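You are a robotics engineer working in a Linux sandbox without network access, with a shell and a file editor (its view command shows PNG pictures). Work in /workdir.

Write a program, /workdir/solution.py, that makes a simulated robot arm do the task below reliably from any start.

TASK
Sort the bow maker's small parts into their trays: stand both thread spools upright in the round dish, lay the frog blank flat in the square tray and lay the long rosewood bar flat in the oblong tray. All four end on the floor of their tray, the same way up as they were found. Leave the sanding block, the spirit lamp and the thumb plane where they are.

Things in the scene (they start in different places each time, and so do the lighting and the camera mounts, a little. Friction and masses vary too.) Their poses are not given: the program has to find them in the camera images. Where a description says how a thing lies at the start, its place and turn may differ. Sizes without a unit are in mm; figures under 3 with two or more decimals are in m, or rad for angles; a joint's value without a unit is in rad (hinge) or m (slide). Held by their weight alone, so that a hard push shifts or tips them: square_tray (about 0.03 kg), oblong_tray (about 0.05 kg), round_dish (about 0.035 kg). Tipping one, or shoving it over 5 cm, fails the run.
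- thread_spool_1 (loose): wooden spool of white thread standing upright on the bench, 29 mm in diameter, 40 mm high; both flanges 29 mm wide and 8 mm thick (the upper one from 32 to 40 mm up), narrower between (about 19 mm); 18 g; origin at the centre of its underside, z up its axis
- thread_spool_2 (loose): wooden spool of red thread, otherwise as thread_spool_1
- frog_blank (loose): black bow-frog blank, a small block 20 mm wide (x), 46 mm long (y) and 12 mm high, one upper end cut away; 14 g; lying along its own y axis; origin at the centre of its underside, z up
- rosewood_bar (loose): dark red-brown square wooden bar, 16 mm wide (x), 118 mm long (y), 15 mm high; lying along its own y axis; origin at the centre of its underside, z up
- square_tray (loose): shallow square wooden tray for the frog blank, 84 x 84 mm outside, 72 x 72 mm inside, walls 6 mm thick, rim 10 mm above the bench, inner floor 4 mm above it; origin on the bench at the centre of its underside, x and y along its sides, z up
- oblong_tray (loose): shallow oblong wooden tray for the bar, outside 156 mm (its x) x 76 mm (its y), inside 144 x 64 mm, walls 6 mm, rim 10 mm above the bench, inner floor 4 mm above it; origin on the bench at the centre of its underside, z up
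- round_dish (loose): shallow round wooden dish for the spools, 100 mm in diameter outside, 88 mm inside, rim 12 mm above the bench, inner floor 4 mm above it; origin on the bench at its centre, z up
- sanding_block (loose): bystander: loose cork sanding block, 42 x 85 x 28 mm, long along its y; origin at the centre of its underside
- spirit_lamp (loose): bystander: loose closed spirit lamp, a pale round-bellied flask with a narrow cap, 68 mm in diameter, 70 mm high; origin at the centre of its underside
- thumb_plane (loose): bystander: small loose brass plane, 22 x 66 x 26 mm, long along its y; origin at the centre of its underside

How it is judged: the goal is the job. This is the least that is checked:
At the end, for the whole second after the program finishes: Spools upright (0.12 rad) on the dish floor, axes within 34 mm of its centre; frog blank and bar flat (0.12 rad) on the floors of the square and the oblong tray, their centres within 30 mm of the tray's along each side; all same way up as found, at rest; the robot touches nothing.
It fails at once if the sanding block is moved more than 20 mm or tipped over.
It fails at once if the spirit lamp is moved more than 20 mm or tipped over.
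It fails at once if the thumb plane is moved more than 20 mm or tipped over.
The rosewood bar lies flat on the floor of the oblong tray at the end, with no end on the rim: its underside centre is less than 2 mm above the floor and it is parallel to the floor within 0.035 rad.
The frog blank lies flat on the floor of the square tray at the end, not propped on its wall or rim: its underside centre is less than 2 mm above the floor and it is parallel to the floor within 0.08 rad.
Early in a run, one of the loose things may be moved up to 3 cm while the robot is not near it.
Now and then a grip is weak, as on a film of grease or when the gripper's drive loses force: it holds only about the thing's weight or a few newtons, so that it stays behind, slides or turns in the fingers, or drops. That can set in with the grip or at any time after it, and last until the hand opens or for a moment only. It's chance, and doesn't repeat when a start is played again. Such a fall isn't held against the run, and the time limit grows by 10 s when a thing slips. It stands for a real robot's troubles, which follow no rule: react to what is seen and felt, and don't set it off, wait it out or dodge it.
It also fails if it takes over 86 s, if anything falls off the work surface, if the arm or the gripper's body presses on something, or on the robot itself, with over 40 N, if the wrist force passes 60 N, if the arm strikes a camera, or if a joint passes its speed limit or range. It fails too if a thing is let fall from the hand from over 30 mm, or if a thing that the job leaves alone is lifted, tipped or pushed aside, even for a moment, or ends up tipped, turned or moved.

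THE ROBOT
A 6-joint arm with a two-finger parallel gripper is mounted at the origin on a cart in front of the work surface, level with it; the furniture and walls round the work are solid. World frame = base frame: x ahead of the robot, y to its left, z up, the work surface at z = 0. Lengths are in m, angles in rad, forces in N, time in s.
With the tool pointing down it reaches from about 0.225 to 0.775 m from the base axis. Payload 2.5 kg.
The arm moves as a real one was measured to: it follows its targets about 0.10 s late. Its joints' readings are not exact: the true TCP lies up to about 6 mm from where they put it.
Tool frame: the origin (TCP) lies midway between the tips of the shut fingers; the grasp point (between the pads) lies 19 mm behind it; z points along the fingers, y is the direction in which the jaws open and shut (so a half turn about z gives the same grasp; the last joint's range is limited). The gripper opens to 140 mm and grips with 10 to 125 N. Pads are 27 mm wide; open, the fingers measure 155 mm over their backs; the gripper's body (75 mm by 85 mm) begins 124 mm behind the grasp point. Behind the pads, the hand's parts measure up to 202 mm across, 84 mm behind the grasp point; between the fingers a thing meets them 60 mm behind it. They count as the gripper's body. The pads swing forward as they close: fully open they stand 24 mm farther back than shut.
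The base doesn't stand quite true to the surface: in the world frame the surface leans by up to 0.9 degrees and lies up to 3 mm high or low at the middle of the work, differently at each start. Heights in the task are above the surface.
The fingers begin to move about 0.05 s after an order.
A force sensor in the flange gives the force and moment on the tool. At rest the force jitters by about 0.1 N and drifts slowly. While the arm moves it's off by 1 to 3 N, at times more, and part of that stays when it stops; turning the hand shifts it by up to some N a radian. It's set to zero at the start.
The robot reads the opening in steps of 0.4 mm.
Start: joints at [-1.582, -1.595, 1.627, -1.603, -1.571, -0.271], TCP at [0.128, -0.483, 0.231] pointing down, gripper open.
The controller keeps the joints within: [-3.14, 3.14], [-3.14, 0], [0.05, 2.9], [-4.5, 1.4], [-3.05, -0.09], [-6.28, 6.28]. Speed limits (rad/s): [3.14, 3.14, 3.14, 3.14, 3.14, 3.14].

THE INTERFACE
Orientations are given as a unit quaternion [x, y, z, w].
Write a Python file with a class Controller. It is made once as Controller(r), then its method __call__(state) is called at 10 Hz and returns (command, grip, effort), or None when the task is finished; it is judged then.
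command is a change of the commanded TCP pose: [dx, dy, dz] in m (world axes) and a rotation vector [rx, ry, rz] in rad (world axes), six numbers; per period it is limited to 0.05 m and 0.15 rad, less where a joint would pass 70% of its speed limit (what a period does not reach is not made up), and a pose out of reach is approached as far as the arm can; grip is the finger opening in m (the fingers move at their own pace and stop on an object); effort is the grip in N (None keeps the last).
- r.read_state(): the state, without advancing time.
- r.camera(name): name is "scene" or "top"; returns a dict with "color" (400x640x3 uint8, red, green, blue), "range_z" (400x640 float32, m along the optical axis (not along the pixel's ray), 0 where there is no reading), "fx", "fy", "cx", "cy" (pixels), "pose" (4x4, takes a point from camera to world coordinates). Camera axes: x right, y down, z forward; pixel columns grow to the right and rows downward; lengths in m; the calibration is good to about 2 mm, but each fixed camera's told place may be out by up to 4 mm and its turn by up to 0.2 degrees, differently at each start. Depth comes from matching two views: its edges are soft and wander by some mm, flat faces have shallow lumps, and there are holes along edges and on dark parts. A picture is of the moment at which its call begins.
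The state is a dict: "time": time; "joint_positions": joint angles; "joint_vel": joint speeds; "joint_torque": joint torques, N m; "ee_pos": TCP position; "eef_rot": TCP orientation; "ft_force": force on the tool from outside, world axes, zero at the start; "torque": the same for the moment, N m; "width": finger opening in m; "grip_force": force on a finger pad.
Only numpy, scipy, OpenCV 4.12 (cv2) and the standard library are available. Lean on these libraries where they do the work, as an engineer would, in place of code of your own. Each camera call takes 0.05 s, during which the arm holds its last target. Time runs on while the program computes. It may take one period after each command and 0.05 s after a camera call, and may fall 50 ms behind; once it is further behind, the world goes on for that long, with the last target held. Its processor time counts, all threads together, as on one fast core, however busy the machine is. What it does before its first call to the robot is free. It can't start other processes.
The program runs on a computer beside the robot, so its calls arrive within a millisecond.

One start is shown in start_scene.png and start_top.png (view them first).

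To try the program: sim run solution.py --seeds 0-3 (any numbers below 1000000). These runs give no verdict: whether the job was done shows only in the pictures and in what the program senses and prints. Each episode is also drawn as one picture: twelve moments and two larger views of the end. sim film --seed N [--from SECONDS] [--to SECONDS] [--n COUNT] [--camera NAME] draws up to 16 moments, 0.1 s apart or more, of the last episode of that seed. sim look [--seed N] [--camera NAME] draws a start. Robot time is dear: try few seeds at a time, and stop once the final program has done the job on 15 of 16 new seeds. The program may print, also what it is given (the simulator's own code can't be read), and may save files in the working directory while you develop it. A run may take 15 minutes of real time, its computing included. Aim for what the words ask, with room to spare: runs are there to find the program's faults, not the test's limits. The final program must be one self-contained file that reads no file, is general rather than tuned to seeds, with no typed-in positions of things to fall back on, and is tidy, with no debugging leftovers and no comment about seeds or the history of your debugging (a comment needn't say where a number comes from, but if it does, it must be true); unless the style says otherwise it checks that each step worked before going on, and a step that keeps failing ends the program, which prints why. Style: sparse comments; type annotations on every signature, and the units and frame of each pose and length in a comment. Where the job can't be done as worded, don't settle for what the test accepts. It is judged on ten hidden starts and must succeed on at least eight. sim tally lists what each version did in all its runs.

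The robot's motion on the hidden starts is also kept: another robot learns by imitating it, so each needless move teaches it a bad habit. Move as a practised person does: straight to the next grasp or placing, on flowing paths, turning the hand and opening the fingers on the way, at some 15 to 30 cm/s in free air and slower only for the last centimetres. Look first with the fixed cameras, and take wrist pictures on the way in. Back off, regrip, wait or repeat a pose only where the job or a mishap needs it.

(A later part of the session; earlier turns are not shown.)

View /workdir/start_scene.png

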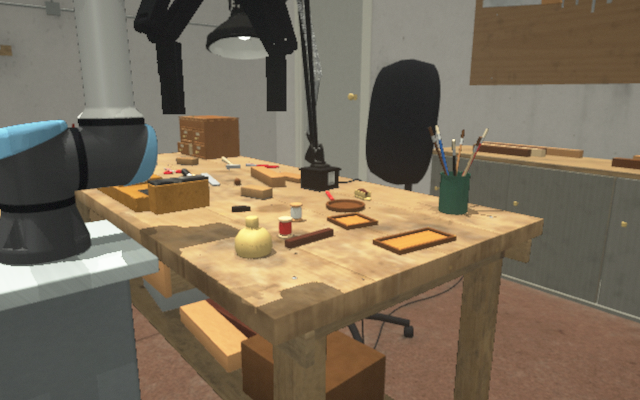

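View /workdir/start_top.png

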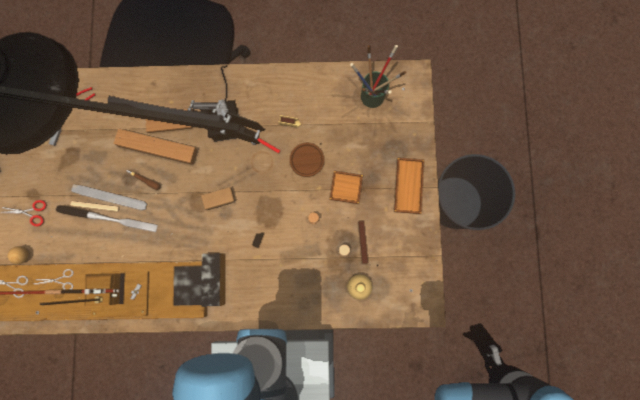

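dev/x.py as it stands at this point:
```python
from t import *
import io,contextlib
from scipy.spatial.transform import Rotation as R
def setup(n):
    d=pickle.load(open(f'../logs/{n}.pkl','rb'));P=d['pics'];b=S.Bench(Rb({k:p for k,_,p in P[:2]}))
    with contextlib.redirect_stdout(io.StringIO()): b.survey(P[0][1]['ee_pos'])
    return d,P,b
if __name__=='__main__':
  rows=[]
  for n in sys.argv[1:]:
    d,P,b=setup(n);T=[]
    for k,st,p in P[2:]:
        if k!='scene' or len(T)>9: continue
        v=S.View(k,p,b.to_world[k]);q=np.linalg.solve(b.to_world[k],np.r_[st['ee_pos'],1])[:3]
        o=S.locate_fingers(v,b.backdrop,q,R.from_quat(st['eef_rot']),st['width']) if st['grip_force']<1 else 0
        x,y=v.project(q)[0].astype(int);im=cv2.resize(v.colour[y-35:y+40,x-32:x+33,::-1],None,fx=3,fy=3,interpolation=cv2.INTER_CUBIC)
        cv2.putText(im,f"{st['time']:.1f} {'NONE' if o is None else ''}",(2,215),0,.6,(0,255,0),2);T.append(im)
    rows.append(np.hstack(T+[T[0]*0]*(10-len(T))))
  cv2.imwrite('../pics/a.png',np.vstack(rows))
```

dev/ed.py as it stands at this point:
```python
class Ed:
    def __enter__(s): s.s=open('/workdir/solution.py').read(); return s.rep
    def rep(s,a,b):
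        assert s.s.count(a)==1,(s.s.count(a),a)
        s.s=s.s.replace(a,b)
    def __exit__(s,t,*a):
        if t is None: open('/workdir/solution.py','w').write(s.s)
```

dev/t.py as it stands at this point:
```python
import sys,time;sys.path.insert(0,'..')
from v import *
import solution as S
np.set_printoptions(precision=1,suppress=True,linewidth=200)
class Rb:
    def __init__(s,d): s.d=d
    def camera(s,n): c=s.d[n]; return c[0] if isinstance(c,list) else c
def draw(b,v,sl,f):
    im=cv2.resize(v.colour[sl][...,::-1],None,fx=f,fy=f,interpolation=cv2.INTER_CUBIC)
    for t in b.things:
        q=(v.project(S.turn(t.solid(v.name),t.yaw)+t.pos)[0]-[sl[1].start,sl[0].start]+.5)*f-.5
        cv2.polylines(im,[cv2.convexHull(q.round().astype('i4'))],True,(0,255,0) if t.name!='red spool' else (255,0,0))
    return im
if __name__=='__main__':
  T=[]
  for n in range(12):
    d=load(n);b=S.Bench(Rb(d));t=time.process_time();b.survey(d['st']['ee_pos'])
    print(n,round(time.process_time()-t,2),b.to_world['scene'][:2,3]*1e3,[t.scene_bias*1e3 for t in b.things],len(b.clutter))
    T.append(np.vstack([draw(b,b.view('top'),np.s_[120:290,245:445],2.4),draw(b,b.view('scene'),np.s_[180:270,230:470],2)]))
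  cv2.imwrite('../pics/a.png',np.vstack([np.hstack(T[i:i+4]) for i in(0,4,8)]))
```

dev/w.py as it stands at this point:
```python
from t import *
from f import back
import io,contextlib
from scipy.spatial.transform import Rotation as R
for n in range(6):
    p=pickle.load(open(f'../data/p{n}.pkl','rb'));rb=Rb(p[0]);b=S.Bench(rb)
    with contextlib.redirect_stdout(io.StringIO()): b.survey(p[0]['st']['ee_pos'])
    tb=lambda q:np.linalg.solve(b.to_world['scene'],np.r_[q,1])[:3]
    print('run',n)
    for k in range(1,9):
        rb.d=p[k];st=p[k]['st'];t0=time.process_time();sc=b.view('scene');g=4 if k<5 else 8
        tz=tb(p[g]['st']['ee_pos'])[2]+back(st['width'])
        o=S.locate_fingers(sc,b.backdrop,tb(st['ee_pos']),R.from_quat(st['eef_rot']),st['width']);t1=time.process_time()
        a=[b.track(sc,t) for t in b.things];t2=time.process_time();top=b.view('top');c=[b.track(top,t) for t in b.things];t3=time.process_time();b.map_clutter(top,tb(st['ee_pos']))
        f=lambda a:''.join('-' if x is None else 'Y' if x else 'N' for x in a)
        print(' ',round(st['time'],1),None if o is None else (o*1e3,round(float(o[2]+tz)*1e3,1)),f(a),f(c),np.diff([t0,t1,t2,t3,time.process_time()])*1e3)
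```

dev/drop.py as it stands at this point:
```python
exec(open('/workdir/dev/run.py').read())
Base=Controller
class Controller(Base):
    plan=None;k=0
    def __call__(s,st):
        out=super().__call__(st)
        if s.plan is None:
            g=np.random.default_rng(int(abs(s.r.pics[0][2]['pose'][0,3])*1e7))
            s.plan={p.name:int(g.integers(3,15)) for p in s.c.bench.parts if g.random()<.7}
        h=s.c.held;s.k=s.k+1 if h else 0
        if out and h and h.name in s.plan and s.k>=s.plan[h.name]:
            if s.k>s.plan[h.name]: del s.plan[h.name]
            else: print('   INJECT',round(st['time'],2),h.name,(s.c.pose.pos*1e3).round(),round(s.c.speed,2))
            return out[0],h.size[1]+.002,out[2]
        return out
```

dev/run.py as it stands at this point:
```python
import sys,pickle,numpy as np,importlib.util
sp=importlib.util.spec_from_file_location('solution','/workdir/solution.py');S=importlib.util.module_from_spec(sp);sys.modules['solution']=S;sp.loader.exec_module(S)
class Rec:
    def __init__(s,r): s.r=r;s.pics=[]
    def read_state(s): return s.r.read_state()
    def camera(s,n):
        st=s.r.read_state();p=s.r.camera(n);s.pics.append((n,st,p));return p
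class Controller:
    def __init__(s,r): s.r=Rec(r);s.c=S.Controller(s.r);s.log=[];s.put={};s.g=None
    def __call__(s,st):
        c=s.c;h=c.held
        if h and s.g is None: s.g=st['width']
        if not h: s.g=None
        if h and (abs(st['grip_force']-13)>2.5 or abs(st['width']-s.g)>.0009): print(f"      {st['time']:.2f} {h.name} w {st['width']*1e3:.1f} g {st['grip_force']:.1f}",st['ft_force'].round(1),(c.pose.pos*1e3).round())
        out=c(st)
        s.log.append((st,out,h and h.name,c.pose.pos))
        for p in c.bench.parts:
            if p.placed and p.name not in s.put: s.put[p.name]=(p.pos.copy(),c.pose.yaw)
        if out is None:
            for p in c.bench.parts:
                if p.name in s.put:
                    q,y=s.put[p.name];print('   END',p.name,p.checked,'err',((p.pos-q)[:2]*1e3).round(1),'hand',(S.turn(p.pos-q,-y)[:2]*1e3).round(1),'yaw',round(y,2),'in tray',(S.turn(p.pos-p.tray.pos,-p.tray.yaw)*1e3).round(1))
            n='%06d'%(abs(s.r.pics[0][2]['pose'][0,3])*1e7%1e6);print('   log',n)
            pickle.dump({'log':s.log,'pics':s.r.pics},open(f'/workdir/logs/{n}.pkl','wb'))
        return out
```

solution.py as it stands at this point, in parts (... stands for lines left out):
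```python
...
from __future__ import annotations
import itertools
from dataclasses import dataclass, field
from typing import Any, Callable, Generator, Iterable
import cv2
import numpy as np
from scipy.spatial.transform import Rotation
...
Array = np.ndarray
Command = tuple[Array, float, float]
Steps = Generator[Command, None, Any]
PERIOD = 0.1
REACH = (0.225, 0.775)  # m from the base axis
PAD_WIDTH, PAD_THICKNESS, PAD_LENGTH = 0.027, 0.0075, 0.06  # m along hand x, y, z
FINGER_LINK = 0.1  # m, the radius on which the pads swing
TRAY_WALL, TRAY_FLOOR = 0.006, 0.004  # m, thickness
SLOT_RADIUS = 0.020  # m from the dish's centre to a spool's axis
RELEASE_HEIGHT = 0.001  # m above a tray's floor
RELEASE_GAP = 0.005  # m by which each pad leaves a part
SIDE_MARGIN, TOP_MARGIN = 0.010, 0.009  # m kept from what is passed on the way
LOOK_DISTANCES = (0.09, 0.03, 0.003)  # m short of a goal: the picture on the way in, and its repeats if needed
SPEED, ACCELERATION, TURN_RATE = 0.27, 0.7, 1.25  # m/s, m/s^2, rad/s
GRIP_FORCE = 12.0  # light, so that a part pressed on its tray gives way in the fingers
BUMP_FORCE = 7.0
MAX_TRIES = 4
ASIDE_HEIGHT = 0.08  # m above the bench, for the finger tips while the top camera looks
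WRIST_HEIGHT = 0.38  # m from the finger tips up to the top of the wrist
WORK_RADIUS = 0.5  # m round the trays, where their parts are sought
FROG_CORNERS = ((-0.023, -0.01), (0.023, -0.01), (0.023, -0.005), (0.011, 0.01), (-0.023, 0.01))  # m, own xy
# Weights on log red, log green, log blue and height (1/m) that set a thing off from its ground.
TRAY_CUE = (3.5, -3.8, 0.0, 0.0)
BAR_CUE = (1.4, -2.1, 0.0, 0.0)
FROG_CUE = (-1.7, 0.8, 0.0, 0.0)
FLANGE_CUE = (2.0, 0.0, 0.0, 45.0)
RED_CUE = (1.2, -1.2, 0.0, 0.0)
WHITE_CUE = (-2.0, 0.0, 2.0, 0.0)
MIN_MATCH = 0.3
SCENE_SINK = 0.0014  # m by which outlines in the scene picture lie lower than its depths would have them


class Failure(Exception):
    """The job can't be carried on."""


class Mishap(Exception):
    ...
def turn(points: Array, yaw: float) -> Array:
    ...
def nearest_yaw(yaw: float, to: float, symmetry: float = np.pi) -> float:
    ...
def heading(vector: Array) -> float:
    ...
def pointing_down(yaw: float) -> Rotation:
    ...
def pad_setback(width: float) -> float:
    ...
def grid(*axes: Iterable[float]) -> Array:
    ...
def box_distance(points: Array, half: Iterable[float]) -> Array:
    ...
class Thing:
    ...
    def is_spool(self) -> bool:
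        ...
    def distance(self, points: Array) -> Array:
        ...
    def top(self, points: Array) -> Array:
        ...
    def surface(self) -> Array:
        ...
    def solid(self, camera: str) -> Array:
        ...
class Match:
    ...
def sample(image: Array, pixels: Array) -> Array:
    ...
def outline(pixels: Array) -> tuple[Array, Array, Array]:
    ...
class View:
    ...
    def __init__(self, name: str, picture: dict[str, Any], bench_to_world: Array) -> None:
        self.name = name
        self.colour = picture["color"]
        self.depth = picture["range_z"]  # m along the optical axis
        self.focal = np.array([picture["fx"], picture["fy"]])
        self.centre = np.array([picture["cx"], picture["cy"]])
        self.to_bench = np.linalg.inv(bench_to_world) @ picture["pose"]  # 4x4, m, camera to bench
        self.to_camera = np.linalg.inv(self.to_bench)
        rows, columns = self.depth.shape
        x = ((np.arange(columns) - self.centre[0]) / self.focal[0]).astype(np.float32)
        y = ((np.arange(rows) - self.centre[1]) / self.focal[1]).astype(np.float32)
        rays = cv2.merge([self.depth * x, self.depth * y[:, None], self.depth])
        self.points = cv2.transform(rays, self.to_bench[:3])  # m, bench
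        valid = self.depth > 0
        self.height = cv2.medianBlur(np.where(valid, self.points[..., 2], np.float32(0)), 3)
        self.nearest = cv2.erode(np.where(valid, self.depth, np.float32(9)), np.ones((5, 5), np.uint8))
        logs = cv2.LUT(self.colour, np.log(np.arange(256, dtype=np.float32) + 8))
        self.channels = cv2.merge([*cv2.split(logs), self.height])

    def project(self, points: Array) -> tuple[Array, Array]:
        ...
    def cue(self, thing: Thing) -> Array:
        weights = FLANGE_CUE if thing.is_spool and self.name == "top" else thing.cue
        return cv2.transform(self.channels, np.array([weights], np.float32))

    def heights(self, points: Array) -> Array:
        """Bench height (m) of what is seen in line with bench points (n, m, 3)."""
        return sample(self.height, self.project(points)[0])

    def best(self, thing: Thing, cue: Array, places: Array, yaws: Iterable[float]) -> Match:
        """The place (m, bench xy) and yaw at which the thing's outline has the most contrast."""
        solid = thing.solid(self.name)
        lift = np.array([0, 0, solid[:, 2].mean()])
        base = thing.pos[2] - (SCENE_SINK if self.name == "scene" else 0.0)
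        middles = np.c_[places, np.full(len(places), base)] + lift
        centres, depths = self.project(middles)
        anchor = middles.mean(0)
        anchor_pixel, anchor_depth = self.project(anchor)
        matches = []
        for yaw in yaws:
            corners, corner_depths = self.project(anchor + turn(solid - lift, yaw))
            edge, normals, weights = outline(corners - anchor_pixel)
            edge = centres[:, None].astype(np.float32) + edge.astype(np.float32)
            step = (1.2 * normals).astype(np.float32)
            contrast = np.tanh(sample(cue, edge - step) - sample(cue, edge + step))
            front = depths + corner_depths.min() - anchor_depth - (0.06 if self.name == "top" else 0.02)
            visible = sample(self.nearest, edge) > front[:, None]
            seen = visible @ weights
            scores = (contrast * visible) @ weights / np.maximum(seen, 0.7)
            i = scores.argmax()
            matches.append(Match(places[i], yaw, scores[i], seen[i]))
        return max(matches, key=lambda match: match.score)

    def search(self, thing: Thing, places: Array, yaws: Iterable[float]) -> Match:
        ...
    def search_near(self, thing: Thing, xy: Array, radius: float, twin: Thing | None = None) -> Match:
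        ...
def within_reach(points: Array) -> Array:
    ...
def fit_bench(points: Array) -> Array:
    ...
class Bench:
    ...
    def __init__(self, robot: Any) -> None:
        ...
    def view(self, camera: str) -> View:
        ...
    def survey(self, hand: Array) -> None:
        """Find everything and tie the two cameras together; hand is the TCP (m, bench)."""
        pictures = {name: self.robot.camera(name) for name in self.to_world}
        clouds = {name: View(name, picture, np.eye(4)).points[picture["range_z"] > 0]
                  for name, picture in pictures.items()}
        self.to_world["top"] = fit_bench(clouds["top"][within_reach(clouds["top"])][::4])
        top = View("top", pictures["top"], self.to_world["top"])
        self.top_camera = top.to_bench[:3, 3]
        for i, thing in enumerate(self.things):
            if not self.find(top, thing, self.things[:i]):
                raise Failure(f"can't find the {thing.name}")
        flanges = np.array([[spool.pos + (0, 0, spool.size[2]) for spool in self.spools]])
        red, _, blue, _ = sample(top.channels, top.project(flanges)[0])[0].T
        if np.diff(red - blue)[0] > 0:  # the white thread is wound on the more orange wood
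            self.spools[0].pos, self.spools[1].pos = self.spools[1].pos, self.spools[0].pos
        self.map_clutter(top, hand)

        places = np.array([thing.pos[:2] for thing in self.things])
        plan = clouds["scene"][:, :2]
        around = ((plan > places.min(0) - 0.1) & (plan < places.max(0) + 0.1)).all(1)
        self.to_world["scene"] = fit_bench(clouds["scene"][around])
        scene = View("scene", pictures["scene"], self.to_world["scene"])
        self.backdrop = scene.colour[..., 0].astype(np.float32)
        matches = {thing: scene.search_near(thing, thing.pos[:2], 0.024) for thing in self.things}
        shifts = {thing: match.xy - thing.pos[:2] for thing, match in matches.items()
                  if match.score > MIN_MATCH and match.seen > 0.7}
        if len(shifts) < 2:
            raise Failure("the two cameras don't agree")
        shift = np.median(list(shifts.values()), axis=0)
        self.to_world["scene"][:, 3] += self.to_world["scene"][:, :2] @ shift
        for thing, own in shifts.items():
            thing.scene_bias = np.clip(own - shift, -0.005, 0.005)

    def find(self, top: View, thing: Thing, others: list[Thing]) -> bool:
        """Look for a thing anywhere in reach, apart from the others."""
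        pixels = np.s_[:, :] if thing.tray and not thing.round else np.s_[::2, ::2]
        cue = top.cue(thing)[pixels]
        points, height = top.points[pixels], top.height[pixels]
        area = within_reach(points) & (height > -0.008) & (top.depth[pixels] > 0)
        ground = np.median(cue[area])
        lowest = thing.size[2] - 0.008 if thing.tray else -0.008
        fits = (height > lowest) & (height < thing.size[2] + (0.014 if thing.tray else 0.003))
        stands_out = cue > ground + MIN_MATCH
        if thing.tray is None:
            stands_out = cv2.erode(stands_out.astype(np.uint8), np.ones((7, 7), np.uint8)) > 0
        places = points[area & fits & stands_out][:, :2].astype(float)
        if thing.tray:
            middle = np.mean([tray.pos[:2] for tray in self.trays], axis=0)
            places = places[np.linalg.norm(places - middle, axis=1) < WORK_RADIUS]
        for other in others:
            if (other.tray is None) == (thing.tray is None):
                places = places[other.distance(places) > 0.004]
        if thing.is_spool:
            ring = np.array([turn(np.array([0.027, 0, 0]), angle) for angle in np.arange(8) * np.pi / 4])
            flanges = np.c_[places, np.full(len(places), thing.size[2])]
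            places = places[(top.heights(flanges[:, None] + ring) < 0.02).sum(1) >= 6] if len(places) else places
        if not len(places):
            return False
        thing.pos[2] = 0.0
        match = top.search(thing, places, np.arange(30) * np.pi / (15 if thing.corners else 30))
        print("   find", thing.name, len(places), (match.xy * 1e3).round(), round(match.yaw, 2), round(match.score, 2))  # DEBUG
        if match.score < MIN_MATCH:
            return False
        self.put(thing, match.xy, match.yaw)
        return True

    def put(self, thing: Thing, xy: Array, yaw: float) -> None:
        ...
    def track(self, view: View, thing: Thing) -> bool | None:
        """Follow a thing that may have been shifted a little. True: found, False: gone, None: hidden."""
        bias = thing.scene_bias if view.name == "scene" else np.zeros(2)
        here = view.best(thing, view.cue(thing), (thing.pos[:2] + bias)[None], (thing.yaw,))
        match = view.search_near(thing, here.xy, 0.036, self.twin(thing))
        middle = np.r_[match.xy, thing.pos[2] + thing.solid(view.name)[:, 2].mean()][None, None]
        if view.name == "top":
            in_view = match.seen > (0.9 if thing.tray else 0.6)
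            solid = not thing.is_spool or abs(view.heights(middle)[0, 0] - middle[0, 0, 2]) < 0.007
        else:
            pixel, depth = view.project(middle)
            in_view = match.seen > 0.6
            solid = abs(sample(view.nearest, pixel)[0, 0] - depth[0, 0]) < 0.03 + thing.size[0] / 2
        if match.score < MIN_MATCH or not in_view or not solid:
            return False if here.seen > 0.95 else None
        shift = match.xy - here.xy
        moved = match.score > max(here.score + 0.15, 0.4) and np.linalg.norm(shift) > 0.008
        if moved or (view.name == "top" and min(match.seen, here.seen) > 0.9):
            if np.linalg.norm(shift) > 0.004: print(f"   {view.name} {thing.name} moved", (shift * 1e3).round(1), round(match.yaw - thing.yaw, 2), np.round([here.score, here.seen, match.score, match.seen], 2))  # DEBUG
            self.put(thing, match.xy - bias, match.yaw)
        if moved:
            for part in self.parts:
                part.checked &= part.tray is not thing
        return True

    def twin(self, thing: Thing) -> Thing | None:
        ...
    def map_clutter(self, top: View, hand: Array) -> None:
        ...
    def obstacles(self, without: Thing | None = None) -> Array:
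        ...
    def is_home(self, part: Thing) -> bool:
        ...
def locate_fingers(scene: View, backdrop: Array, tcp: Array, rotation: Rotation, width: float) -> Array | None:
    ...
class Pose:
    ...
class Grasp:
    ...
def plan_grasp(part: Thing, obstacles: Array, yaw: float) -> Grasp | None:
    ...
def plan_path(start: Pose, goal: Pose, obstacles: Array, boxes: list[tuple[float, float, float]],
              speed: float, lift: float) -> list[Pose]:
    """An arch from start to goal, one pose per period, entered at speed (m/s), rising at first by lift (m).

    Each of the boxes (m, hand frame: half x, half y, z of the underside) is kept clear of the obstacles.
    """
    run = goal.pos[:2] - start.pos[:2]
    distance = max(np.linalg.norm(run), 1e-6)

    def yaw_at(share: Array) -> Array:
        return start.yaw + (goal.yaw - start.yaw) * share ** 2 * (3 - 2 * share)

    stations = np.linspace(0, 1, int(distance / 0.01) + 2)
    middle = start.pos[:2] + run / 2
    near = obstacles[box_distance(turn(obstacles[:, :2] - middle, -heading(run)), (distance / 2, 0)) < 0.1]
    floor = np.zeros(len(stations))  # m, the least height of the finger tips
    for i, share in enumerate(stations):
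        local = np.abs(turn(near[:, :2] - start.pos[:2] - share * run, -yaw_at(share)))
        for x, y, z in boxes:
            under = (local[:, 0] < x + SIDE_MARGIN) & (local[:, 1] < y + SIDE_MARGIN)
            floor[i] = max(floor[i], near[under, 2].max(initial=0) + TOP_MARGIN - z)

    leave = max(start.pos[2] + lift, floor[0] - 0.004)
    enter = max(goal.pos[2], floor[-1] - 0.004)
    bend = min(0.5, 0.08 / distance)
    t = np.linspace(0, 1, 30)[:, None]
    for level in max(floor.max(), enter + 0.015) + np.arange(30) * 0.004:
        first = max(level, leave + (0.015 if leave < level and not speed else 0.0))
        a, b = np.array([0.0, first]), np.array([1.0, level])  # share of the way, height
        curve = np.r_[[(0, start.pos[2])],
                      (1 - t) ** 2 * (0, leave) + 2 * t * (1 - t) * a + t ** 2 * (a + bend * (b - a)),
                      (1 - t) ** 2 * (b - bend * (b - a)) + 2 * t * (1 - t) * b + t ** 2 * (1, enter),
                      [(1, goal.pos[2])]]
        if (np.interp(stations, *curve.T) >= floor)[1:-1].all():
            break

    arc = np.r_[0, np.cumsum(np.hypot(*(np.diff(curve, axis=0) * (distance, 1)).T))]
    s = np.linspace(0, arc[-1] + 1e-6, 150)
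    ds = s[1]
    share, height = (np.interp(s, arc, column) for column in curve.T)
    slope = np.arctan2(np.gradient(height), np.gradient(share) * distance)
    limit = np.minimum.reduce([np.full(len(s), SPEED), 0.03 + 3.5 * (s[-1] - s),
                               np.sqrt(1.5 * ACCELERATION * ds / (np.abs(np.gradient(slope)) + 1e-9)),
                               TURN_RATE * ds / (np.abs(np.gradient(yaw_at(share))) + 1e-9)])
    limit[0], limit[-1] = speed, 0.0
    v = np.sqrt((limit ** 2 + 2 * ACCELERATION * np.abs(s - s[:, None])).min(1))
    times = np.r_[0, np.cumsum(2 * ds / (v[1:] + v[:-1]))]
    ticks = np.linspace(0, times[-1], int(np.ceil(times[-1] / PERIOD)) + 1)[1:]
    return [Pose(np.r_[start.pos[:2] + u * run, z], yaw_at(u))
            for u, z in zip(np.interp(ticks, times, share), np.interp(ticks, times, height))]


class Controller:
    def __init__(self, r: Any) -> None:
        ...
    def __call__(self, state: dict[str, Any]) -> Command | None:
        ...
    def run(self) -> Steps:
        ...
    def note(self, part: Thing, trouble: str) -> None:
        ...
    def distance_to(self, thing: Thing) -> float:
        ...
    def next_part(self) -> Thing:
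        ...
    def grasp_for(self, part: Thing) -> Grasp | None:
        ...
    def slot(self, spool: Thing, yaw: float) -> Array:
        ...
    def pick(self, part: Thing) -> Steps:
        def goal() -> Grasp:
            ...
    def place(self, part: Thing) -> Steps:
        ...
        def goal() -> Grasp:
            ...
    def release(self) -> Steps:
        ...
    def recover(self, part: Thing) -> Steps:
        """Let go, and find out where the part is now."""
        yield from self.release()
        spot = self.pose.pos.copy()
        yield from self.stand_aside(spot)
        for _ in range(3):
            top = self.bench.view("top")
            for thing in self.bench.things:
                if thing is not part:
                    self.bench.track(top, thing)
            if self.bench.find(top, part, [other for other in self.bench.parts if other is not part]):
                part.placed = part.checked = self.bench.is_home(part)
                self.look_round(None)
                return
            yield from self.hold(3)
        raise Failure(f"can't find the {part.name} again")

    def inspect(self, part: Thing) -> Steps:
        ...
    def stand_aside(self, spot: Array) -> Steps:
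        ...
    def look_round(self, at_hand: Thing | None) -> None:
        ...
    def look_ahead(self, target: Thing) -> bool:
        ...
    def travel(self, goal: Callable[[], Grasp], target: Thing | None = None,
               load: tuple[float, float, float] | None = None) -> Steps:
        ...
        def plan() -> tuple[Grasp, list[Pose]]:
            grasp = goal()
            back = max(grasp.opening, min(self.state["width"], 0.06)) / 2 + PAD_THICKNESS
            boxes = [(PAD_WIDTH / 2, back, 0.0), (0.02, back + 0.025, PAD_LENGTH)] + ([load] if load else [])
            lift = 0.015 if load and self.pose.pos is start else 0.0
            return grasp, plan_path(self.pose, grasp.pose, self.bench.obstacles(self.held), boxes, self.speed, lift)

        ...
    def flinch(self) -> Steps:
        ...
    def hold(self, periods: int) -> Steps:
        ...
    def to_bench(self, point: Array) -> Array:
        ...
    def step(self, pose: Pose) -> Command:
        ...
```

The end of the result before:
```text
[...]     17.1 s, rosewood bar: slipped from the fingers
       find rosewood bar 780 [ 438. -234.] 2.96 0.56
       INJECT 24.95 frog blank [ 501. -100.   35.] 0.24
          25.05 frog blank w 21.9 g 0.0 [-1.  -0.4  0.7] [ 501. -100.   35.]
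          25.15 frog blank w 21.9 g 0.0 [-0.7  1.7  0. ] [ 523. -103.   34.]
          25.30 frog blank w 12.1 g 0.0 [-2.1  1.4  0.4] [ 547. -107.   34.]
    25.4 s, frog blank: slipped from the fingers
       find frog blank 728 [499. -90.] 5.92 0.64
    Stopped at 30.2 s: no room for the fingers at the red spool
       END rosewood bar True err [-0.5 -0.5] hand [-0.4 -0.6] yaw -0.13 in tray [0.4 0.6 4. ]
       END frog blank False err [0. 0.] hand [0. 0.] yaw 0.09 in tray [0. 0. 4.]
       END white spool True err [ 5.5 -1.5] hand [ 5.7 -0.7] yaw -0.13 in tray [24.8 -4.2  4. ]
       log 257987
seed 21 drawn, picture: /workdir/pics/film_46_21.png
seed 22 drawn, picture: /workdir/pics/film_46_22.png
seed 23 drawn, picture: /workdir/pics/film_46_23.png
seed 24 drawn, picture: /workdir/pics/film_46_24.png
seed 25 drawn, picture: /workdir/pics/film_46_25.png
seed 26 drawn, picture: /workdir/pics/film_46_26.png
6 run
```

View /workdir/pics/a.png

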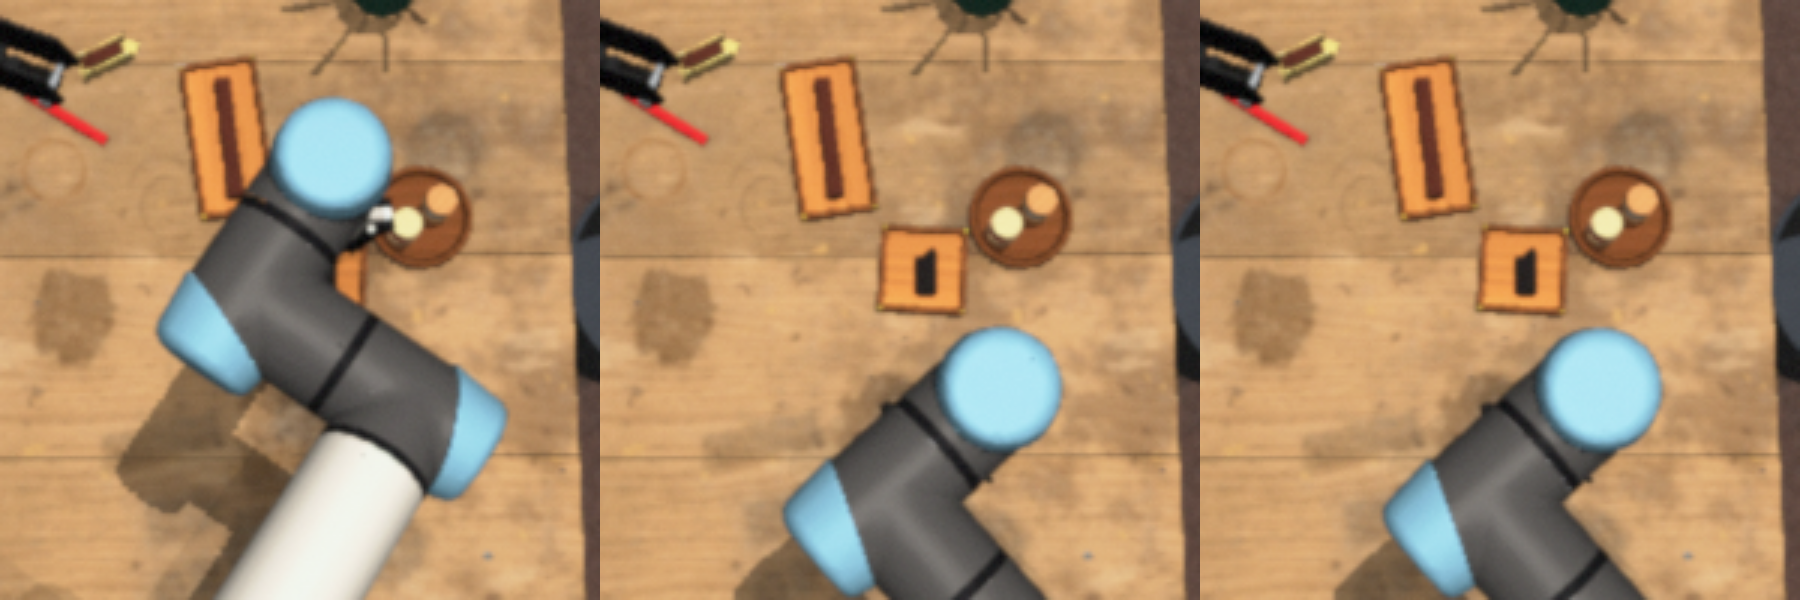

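```bash
cd /workdir/dev; ls -la ../logs | head -40; python3 - <<'E'
from x import *
import glob,os
T=[]
for f in sorted(glob.glob('../logs/*.pkl')):
    try: d=pickle.load(open(f,'rb'))
    except Exception as e: print(f,'bad');os.remove(f);continue
    P=d['pics'];c=P[0][2]['color'];s=P[1][2]['color']
    print(f,np.percentile(c[100:300,150:450].reshape(-1,3),.5,axis=0),c[170:290,260:420].reshape(-1,3).min(0),np.median(c[170:290,260:420].reshape(-1,3),0),'|',np.percentile(s[100:300,150:450].reshape(-1,3),.5,axis=0),np.median(s[200:260,260:420].reshape(-1,3),0))
E
cd ..; sim look --seed 25 --camera top
```

View /workdir/pics/film_46_23.png

View /workdir/pics/look_25.png

```text
total 979688
drwxr-xr-x 2 agent agent     4096 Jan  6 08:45 .
drwxr-xr-x 6 agent agent     4096 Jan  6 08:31 ..
-rw-r--r-- 1 agent agent 34185566 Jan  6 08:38 089571.pkl
-rw-r--r-- 1 agent agent 35985079 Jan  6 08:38 103516.pkl
-rw-r--r-- 1 agent agent 34189560 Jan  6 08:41 105937.pkl
-rw-r--r-- 1 agent agent 34185582 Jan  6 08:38 123832.pkl
-rw-r--r-- 1 agent agent 35980412 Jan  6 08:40 169631.pkl
-rw-r--r-- 1 agent agent 52157779 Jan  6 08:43 181488.pkl
-rw-r--r-- 1 agent agent 34180899 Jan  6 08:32 185025.pkl
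-rw-r--r-- 1 agent agent 46771947 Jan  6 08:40 201694.pkl
-rw-r--r-- 1 agent agent 41386516 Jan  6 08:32 224261.pkl
-rw-r--r-- 1 agent agent 35974387 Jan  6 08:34 240821.pkl
-rw-r--r-- 1 agent agent 57559182 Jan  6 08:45 257987.pkl
-rw-r--r-- 1 agent agent 39562092 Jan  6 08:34 281302.pkl
-rw-r--r-- 1 agent agent 43168193 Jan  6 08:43 286362.pkl
-rw-r--r-- 1 agent agent 53974561 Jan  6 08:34 350343.pkl
-rw-r--r-- 1 agent agent 34188911 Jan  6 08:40 355250.pkl
-rw-r--r-- 1 agent agent 34175551 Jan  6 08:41 360308.pkl
-rw-r--r-- 1 agent agent 67108864 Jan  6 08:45 396659.pkl
-rw-r--r-- 1 agent agent 37767270 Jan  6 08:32 413387.pkl
-rw-r--r-- 1 agent agent 39576033 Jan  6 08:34 444928.pkl
-rw-r--r-- 1 agent agent 34192240 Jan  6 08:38 535691.pkl
-rw-r--r-- 1 agent agent 67108864 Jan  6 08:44 537402.pkl
-rw-r--r-- 1 agent agent 34189580 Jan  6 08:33 560658.pkl
-rw-r--r-- 1 agent agent 41380127 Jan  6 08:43 590180.pkl
-rw-r--r-- 1 agent agent 34193578 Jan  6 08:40 951611.pkl
../logs/089571.pkl [17. 17. 17.] [36 32 26] [192. 145. 102.] | [48. 46. 40.] [194. 155. 105.]
../logs/103516.pkl [12. 12. 12.] [31 28 22] [186. 145. 104.] | [17. 17. 18.] [210. 168. 117.]
../logs/105937.pkl [39. 34. 25.] [60 44 24] [178. 135.  95.] | [15. 16. 16.] [181. 143.  95.]
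../logs/123832.pkl [12. 12. 13.] [29 24 15] [162. 124.  89.] | [17. 17. 17.] [160. 124.  85.]
../logs/169631.pkl [55. 41. 28.] [69 53 36] [202. 154. 107.] | [15. 16. 16.] [224. 180. 122.]
../logs/181488.pkl [14. 14. 14.] [29 25 21] [148. 110.  74.] | [40. 39. 34.] [185. 144.  95.]
../logs/185025.pkl [10.  9. 10.] [35 30 23] [199.  147.5 100. ] | [17. 18. 18.] [244. 205. 136.]
../logs/201694.pkl [11. 11. 11.] [33 30 26] [196. 152. 106.] | [16. 17. 16.] [228. 183. 124.]
../logs/224261.pkl [18. 18. 18.] [34 29 30] [178. 138. 101.] | [19. 20. 20.] [206. 165. 115.]
../logs/240821.pkl [11. 11. 11.] [36 29 23] [207. 151.  98.] | [42. 39. 34.] [229. 177. 114.]
../logs/257987.pkl [32. 26. 21.] [48 41 29] [175. 138. 100.] | [20. 20. 21.] [220. 182. 127.]
../logs/281302.pkl [11. 11. 10.] [34 28 19] [188. 144. 100.] | [19. 20. 20.] [236. 196. 137.]
../logs/286362.pkl [8. 8. 8.] [29 26 23] [184. 142. 101.] | [15. 16. 16.] [231. 192. 132.]
../logs/350343.pkl [ 9. 10. 10.] [28 23 23] [170. 131.  93.] | [37. 36. 32.] [239. 201. 137.]
../logs/355250.pkl [44. 32. 22.] [56 41 27] [168. 122.  81.] | [21. 22. 22.] [215. 163. 107.]
../logs/360308.pkl [19. 18. 17.] [41 30 16] [164. 124.  89.] | [21. 22. 22.] [183. 145. 100.]
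../logs/396659.pkl bad
../logs/413387.pkl [43. 33. 24.] [59 46 34] [173. 135.  97.] | [23. 23. 24.] [218. 174. 119.]
../logs/444928.pkl [51. 40. 30.] [66 49 30] [194. 147. 104.] | [45. 43. 38.] [207. 161. 107.]
../logs/535691.pkl [48. 38. 29.] [59 48 37] [180. 140. 101.] | [18. 19. 19.] [205. 165. 116.]
../logs/537402.pkl bad
../logs/560658.pkl [12. 13. 12.] [34 29 26] [197. 152. 105.] | [33. 32. 29.] [224. 179. 120.]
../logs/590180.pkl [47. 38. 29.] [58 46 34] [178. 137.  98.] | [18. 18. 19.] [235. 198. 137.]
../logs/951611.pkl [14. 15. 15.] [32 28 26] [175. 133.  92.] | [26. 28. 27.] [225. 178. 119.]
picture: /workdir/pics/look_3.png
```

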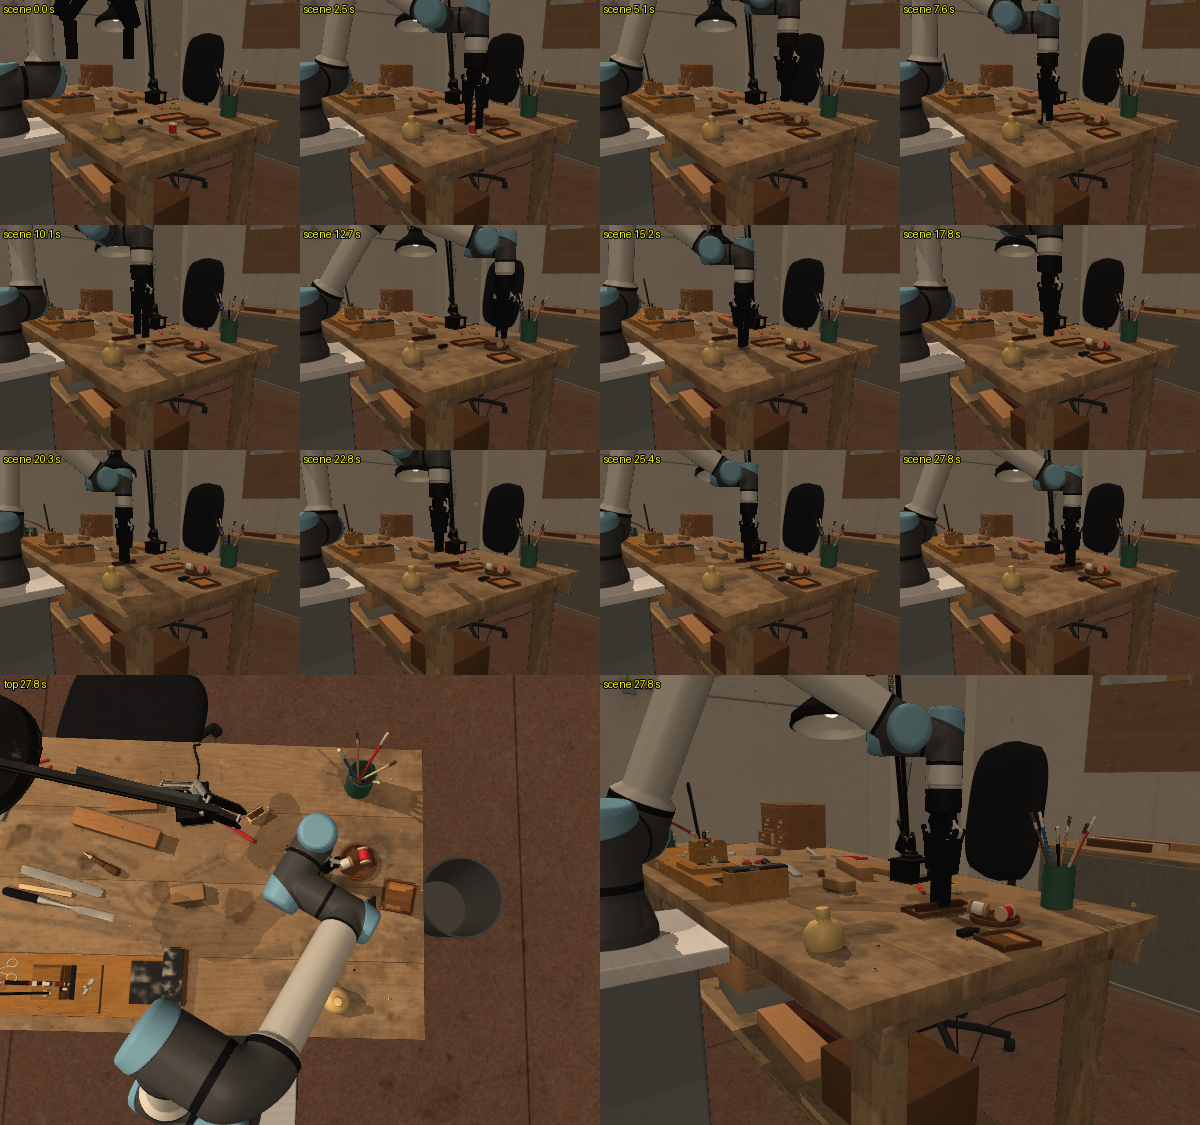

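```text
The path /workdir/pics/look_25.png does not exist. Please provide a valid path.
```

```bash
cd /workdir/dev; python3 - <<'E'
from ed import Ed
with Ed() as rep:
    rep('''        logs = cv2.LUT(self.colour, np.log(np.arange(256, dtype=np.float32) + 8))
''','''        middle = self.colour[rows // 4:-rows // 4:2, columns // 4:-columns // 4:2]
        haze = np.percentile(middle.reshape(-1, 3), 0.5, axis=0)
        levels = np.log(np.maximum(np.arange(256)[:, None] - 0.85 * haze, 0) + 18).astype(np.float32)
        logs = cv2.LUT(self.colour, levels[:, None])
''')
    rep("MIN_MATCH = 0.3\n","MIN_MATCH, MIN_FLANGE_MATCH = 0.35, 0.7\n")
    rep('''    def best(self''','''    def confirms(self, thing: Thing, match: Match) -> bool:
        """Whether a match is clear, in view, and at the height or depth that the thing would have."""
        middle = np.r_[match.xy, thing.pos[2] + thing.solid(self.name)[:, 2].mean()][None, None]
        if self.name == "scene":
            pixel, depth = self.project(middle)
            solid = abs(sample(self.nearest, pixel) - depth).item() < 0.03 + thing.size[0] / 2
            return solid and match.seen > 0.6 and match.score > MIN_MATCH
        if thing.is_spool:
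            patch = middle + grid((-0.004, 0, 0.004), (-0.004, 0, 0.004), (0,))
            upright = -0.006 < np.median(self.heights(patch)) - middle[0, 0, 2] < 0.012
            return upright and match.seen > 0.9 and match.score > MIN_FLANGE_MATCH
        return match.seen > (0.9 if thing.tray else 0.6) and match.score > MIN_MATCH

    def best(self''')
    a=open('../solution.py').read()
    rep(a[a.index("        middle = np.r_[match.xy, thing.pos[2] + thing.solid(view.name)"):a.index("            return False if here.seen")],"        if not view.confirms(thing, match):\n")
    rep('''        moved = match.score > max(here.score + 0.15, 0.4) and np.linalg.norm(shift) > 0.008
        if moved or (view.name == "top" and min(match.seen, here.seen) > 0.9):''','''        far = np.linalg.norm(shift) > 0.008
        moved = far and match.score > max(here.score + 0.15, 0.4)
        if moved or (view.name == "top" and not far and match.seen > 0.9):''')
    rep('''        if match.score < MIN_MATCH:
            return False
        self.put(thing, match.xy, match.yaw)
        return True
''','''        self.put(thing, match.xy, match.yaw)
        return top.confirms(thing, match)
''')
    rep("match.score > MIN_MATCH and match.seen > 0.7}","scene.confirms(thing, match) and match.seen > 0.7}")
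    rep("cue > ground + MIN_MATCH","cue > ground + 0.3")
    rep('''        for x, y, z in boxes:
            under = (local[:, 0] < x + SIDE_MARGIN) & (local[:, 1] < y + SIDE_MARGIN)''','''        margin = min(SIDE_MARGIN, 0.003 + 0.3 * distance * min(share, 1 - share))
        for x, y, z in boxes:
            under = (local[:, 0] < x + margin) & (local[:, 1] < y + margin)''')
    rep("              speed: float, lift: float)","              speed: float, top_speed: float, lift: float)")
    rep("np.full(len(s), SPEED)","np.full(len(s), top_speed)")
    rep('''            return grasp, plan_path(self.pose, grasp.pose, self.bench.obstacles(self.held), boxes, self.speed, lift)
''','''            top_speed = SPOOL_SPEED if self.held and self.held.is_spool else SPEED
            obstacles = self.bench.obstacles(without=self.held)
            return grasp, plan_path(self.pose, grasp.pose, obstacles, boxes, self.speed, top_speed, lift)
''')
    rep("GRIP_FORCE = 12.0","SPOOL_SPEED = 0.2  # m/s, with a spool in the hand\nGRIP_FORCE = 12.0")
    rep('''        raise Failure(f"can't find the {part.name} again")''','''        raise Failure(f"the {part.name} is out of sight or has fallen over")''')
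    rep('''        for _ in range(3):
            top = self.bench.view("top")''','''        for _ in range(3):
            top = self.bench.view("top")''')
E
sed -i "s/'pics':s.r.pics}/'pics':s.r.pics[:34]}/" run.py
python3 t.py | grep find | awk '{print $2,$NF}' | sort | awk '{a[$1]=a[$1]" "$2} END{for(k in a)print k,a[k]}'; python3 w.py | grep -E "run|moved"; cd ..;  sim run dev/drop.py --seeds 25-26 | grep -vE "printed|grip .* 1[1-4]\.[0-9] \[|fingers [0-9]| w [0-9]"
```

```text
square  0.54 0.55 0.61 0.61 0.63 0.64 0.65 0.65 0.66 0.66 0.66 0.76
round  0.65 0.66 0.67 0.67 0.68 0.72 0.72 0.73 0.73 0.75 0.75 0.84
red  0.88 0.88 0.88 0.89 0.9 0.91 0.91 0.92 0.92 0.93 0.93 0.93
white  0.87 0.89 0.9 0.92 0.93 0.93 0.93 0.93 0.94 0.94 0.94 0.94
frog  0.68 0.68 0.69 0.7 0.71 0.72 0.72 0.72 0.74 0.74 0.75 0.75
oblong  0.6 0.61 0.62 0.65 0.65 0.65 0.66 0.66 0.66 0.68 0.68 0.74
rosewood  0.68 0.69 0.7 0.71 0.71 0.71 0.71 0.71 0.72 0.72 0.74 0.75
run 0
   scene white spool moved [ -8.5 -16.5] 0.0 [0.  1.  0.7 1. ]
run 1
   scene red spool moved [10.5 15. ] 0.0 [0.5 1.  0.7 1. ]
run 2
   scene white spool moved [-19.  -1.] 0.0 [0.1 1.  0.7 1. ]
run 3
   top frog blank moved [ 9.5 27.5] 0.03 [-0.1  1.   0.7  1. ]
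run 4
   scene round dish moved [-7.5 17. ] 0.0 [0.4 0.8 0.8 1. ]
run 5
   scene frog blank moved [ 13.5 -13.5] 0.0 [0.2 0.8 0.7 0.8]
   top frog blank moved [ 5.5 -0.5] 0.0 [0.6 1.  0.7 1. ]
seed 25: ran (7.62 s, 0.07 s of it while the program computed)
  peaks (forces smoothed over 0.04 s; joint_speed as a share of its limit): {'wrist_N': 2.58, 'joint_speed': 0.2}
       find oblong tray 284 [ 591. -185.] 0.1 0.65
       find round dish 143 [ 528. -398.] 0.0 0.71
       find square tray 71 [ 629. -297.] -0.04 0.66
       find rosewood bar 740 [439.  -6.] 3.08 0.65
       find frog blank 620 [ 402. -285.] -0.08 0.65
       find white spool 28 [ 442. -172.] 0.0 0.92
       find red spool 14 [ 490. -114.] 0.0 0.91
       INJECT 3.47 white spool [ 458. -205.   45.] 0.19
    3.9 s, white spool: slipped from the fingers
       top oblong tray moved [-14.5  20. ] 0.02 [-0.01  1.    0.65  1.  ]
       find white spool 1 [683.   5.] 0.0 0.11
       find white spool 3 [ 380. -257.] 0.0 0.29
    Stopped at 6.3 s: the white spool is out of sight or has fallen over
       log 396659
seed 26: ran (12.5 s)
  peaks (forces smoothed over 0.04 s; joint_speed as a share of its limit): {'wrist_N': 20.6, 'joint_speed': 0.26}
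       find oblong tray 267 [ 658. -258.] 3.01 0.6
       find round dish 135 [ 573. -405.] 0.0 0.64
       find square tray 64 [ 603. -116.] 0.07 0.59
       find rosewood bar 669 [ 438. -233.] 2.98 0.68
       find frog blank 763 [420. -86.] 5.71 0.71
       find white spool 24 [ 432. -157.] 0.0 0.89
       find red spool 14 [ 470. -364.] 0.0 0.9
       top red spool moved [-30.5   0.5] 0.0 [-0.05  1.    0.91  1.  ]
       INJECT 3.75 white spool [ 589. -407.   31.] 0.08
       bump 22.358707453634757 0.002223795706067389
       top white spool moved [-5.5 -0. ] 0.0 [0.74 1.   0.98 1.  ]
       INJECT 8.2 red spool [ 513. -339.   47.] 0.19
    8.7 s, red spool: slipped from the fingers
       find red spool 5 [658. 223.] 0.0 0.5
       find red spool 1 [716. 169.] 0.0 0.23
    Stopped at 11.2 s: the red spool is out of sight or has fallen over
       END white spool True err [-5.5  0.5] hand [-5.5 -0.2] yaw -0.13 in tray [13.8 -2.2  4. ]
       log 257987
seed 25 drawn, picture: /workdir/pics/film_48_25.png
seed 26 drawn, picture: /workdir/pics/film_48_26.png
2 run
```

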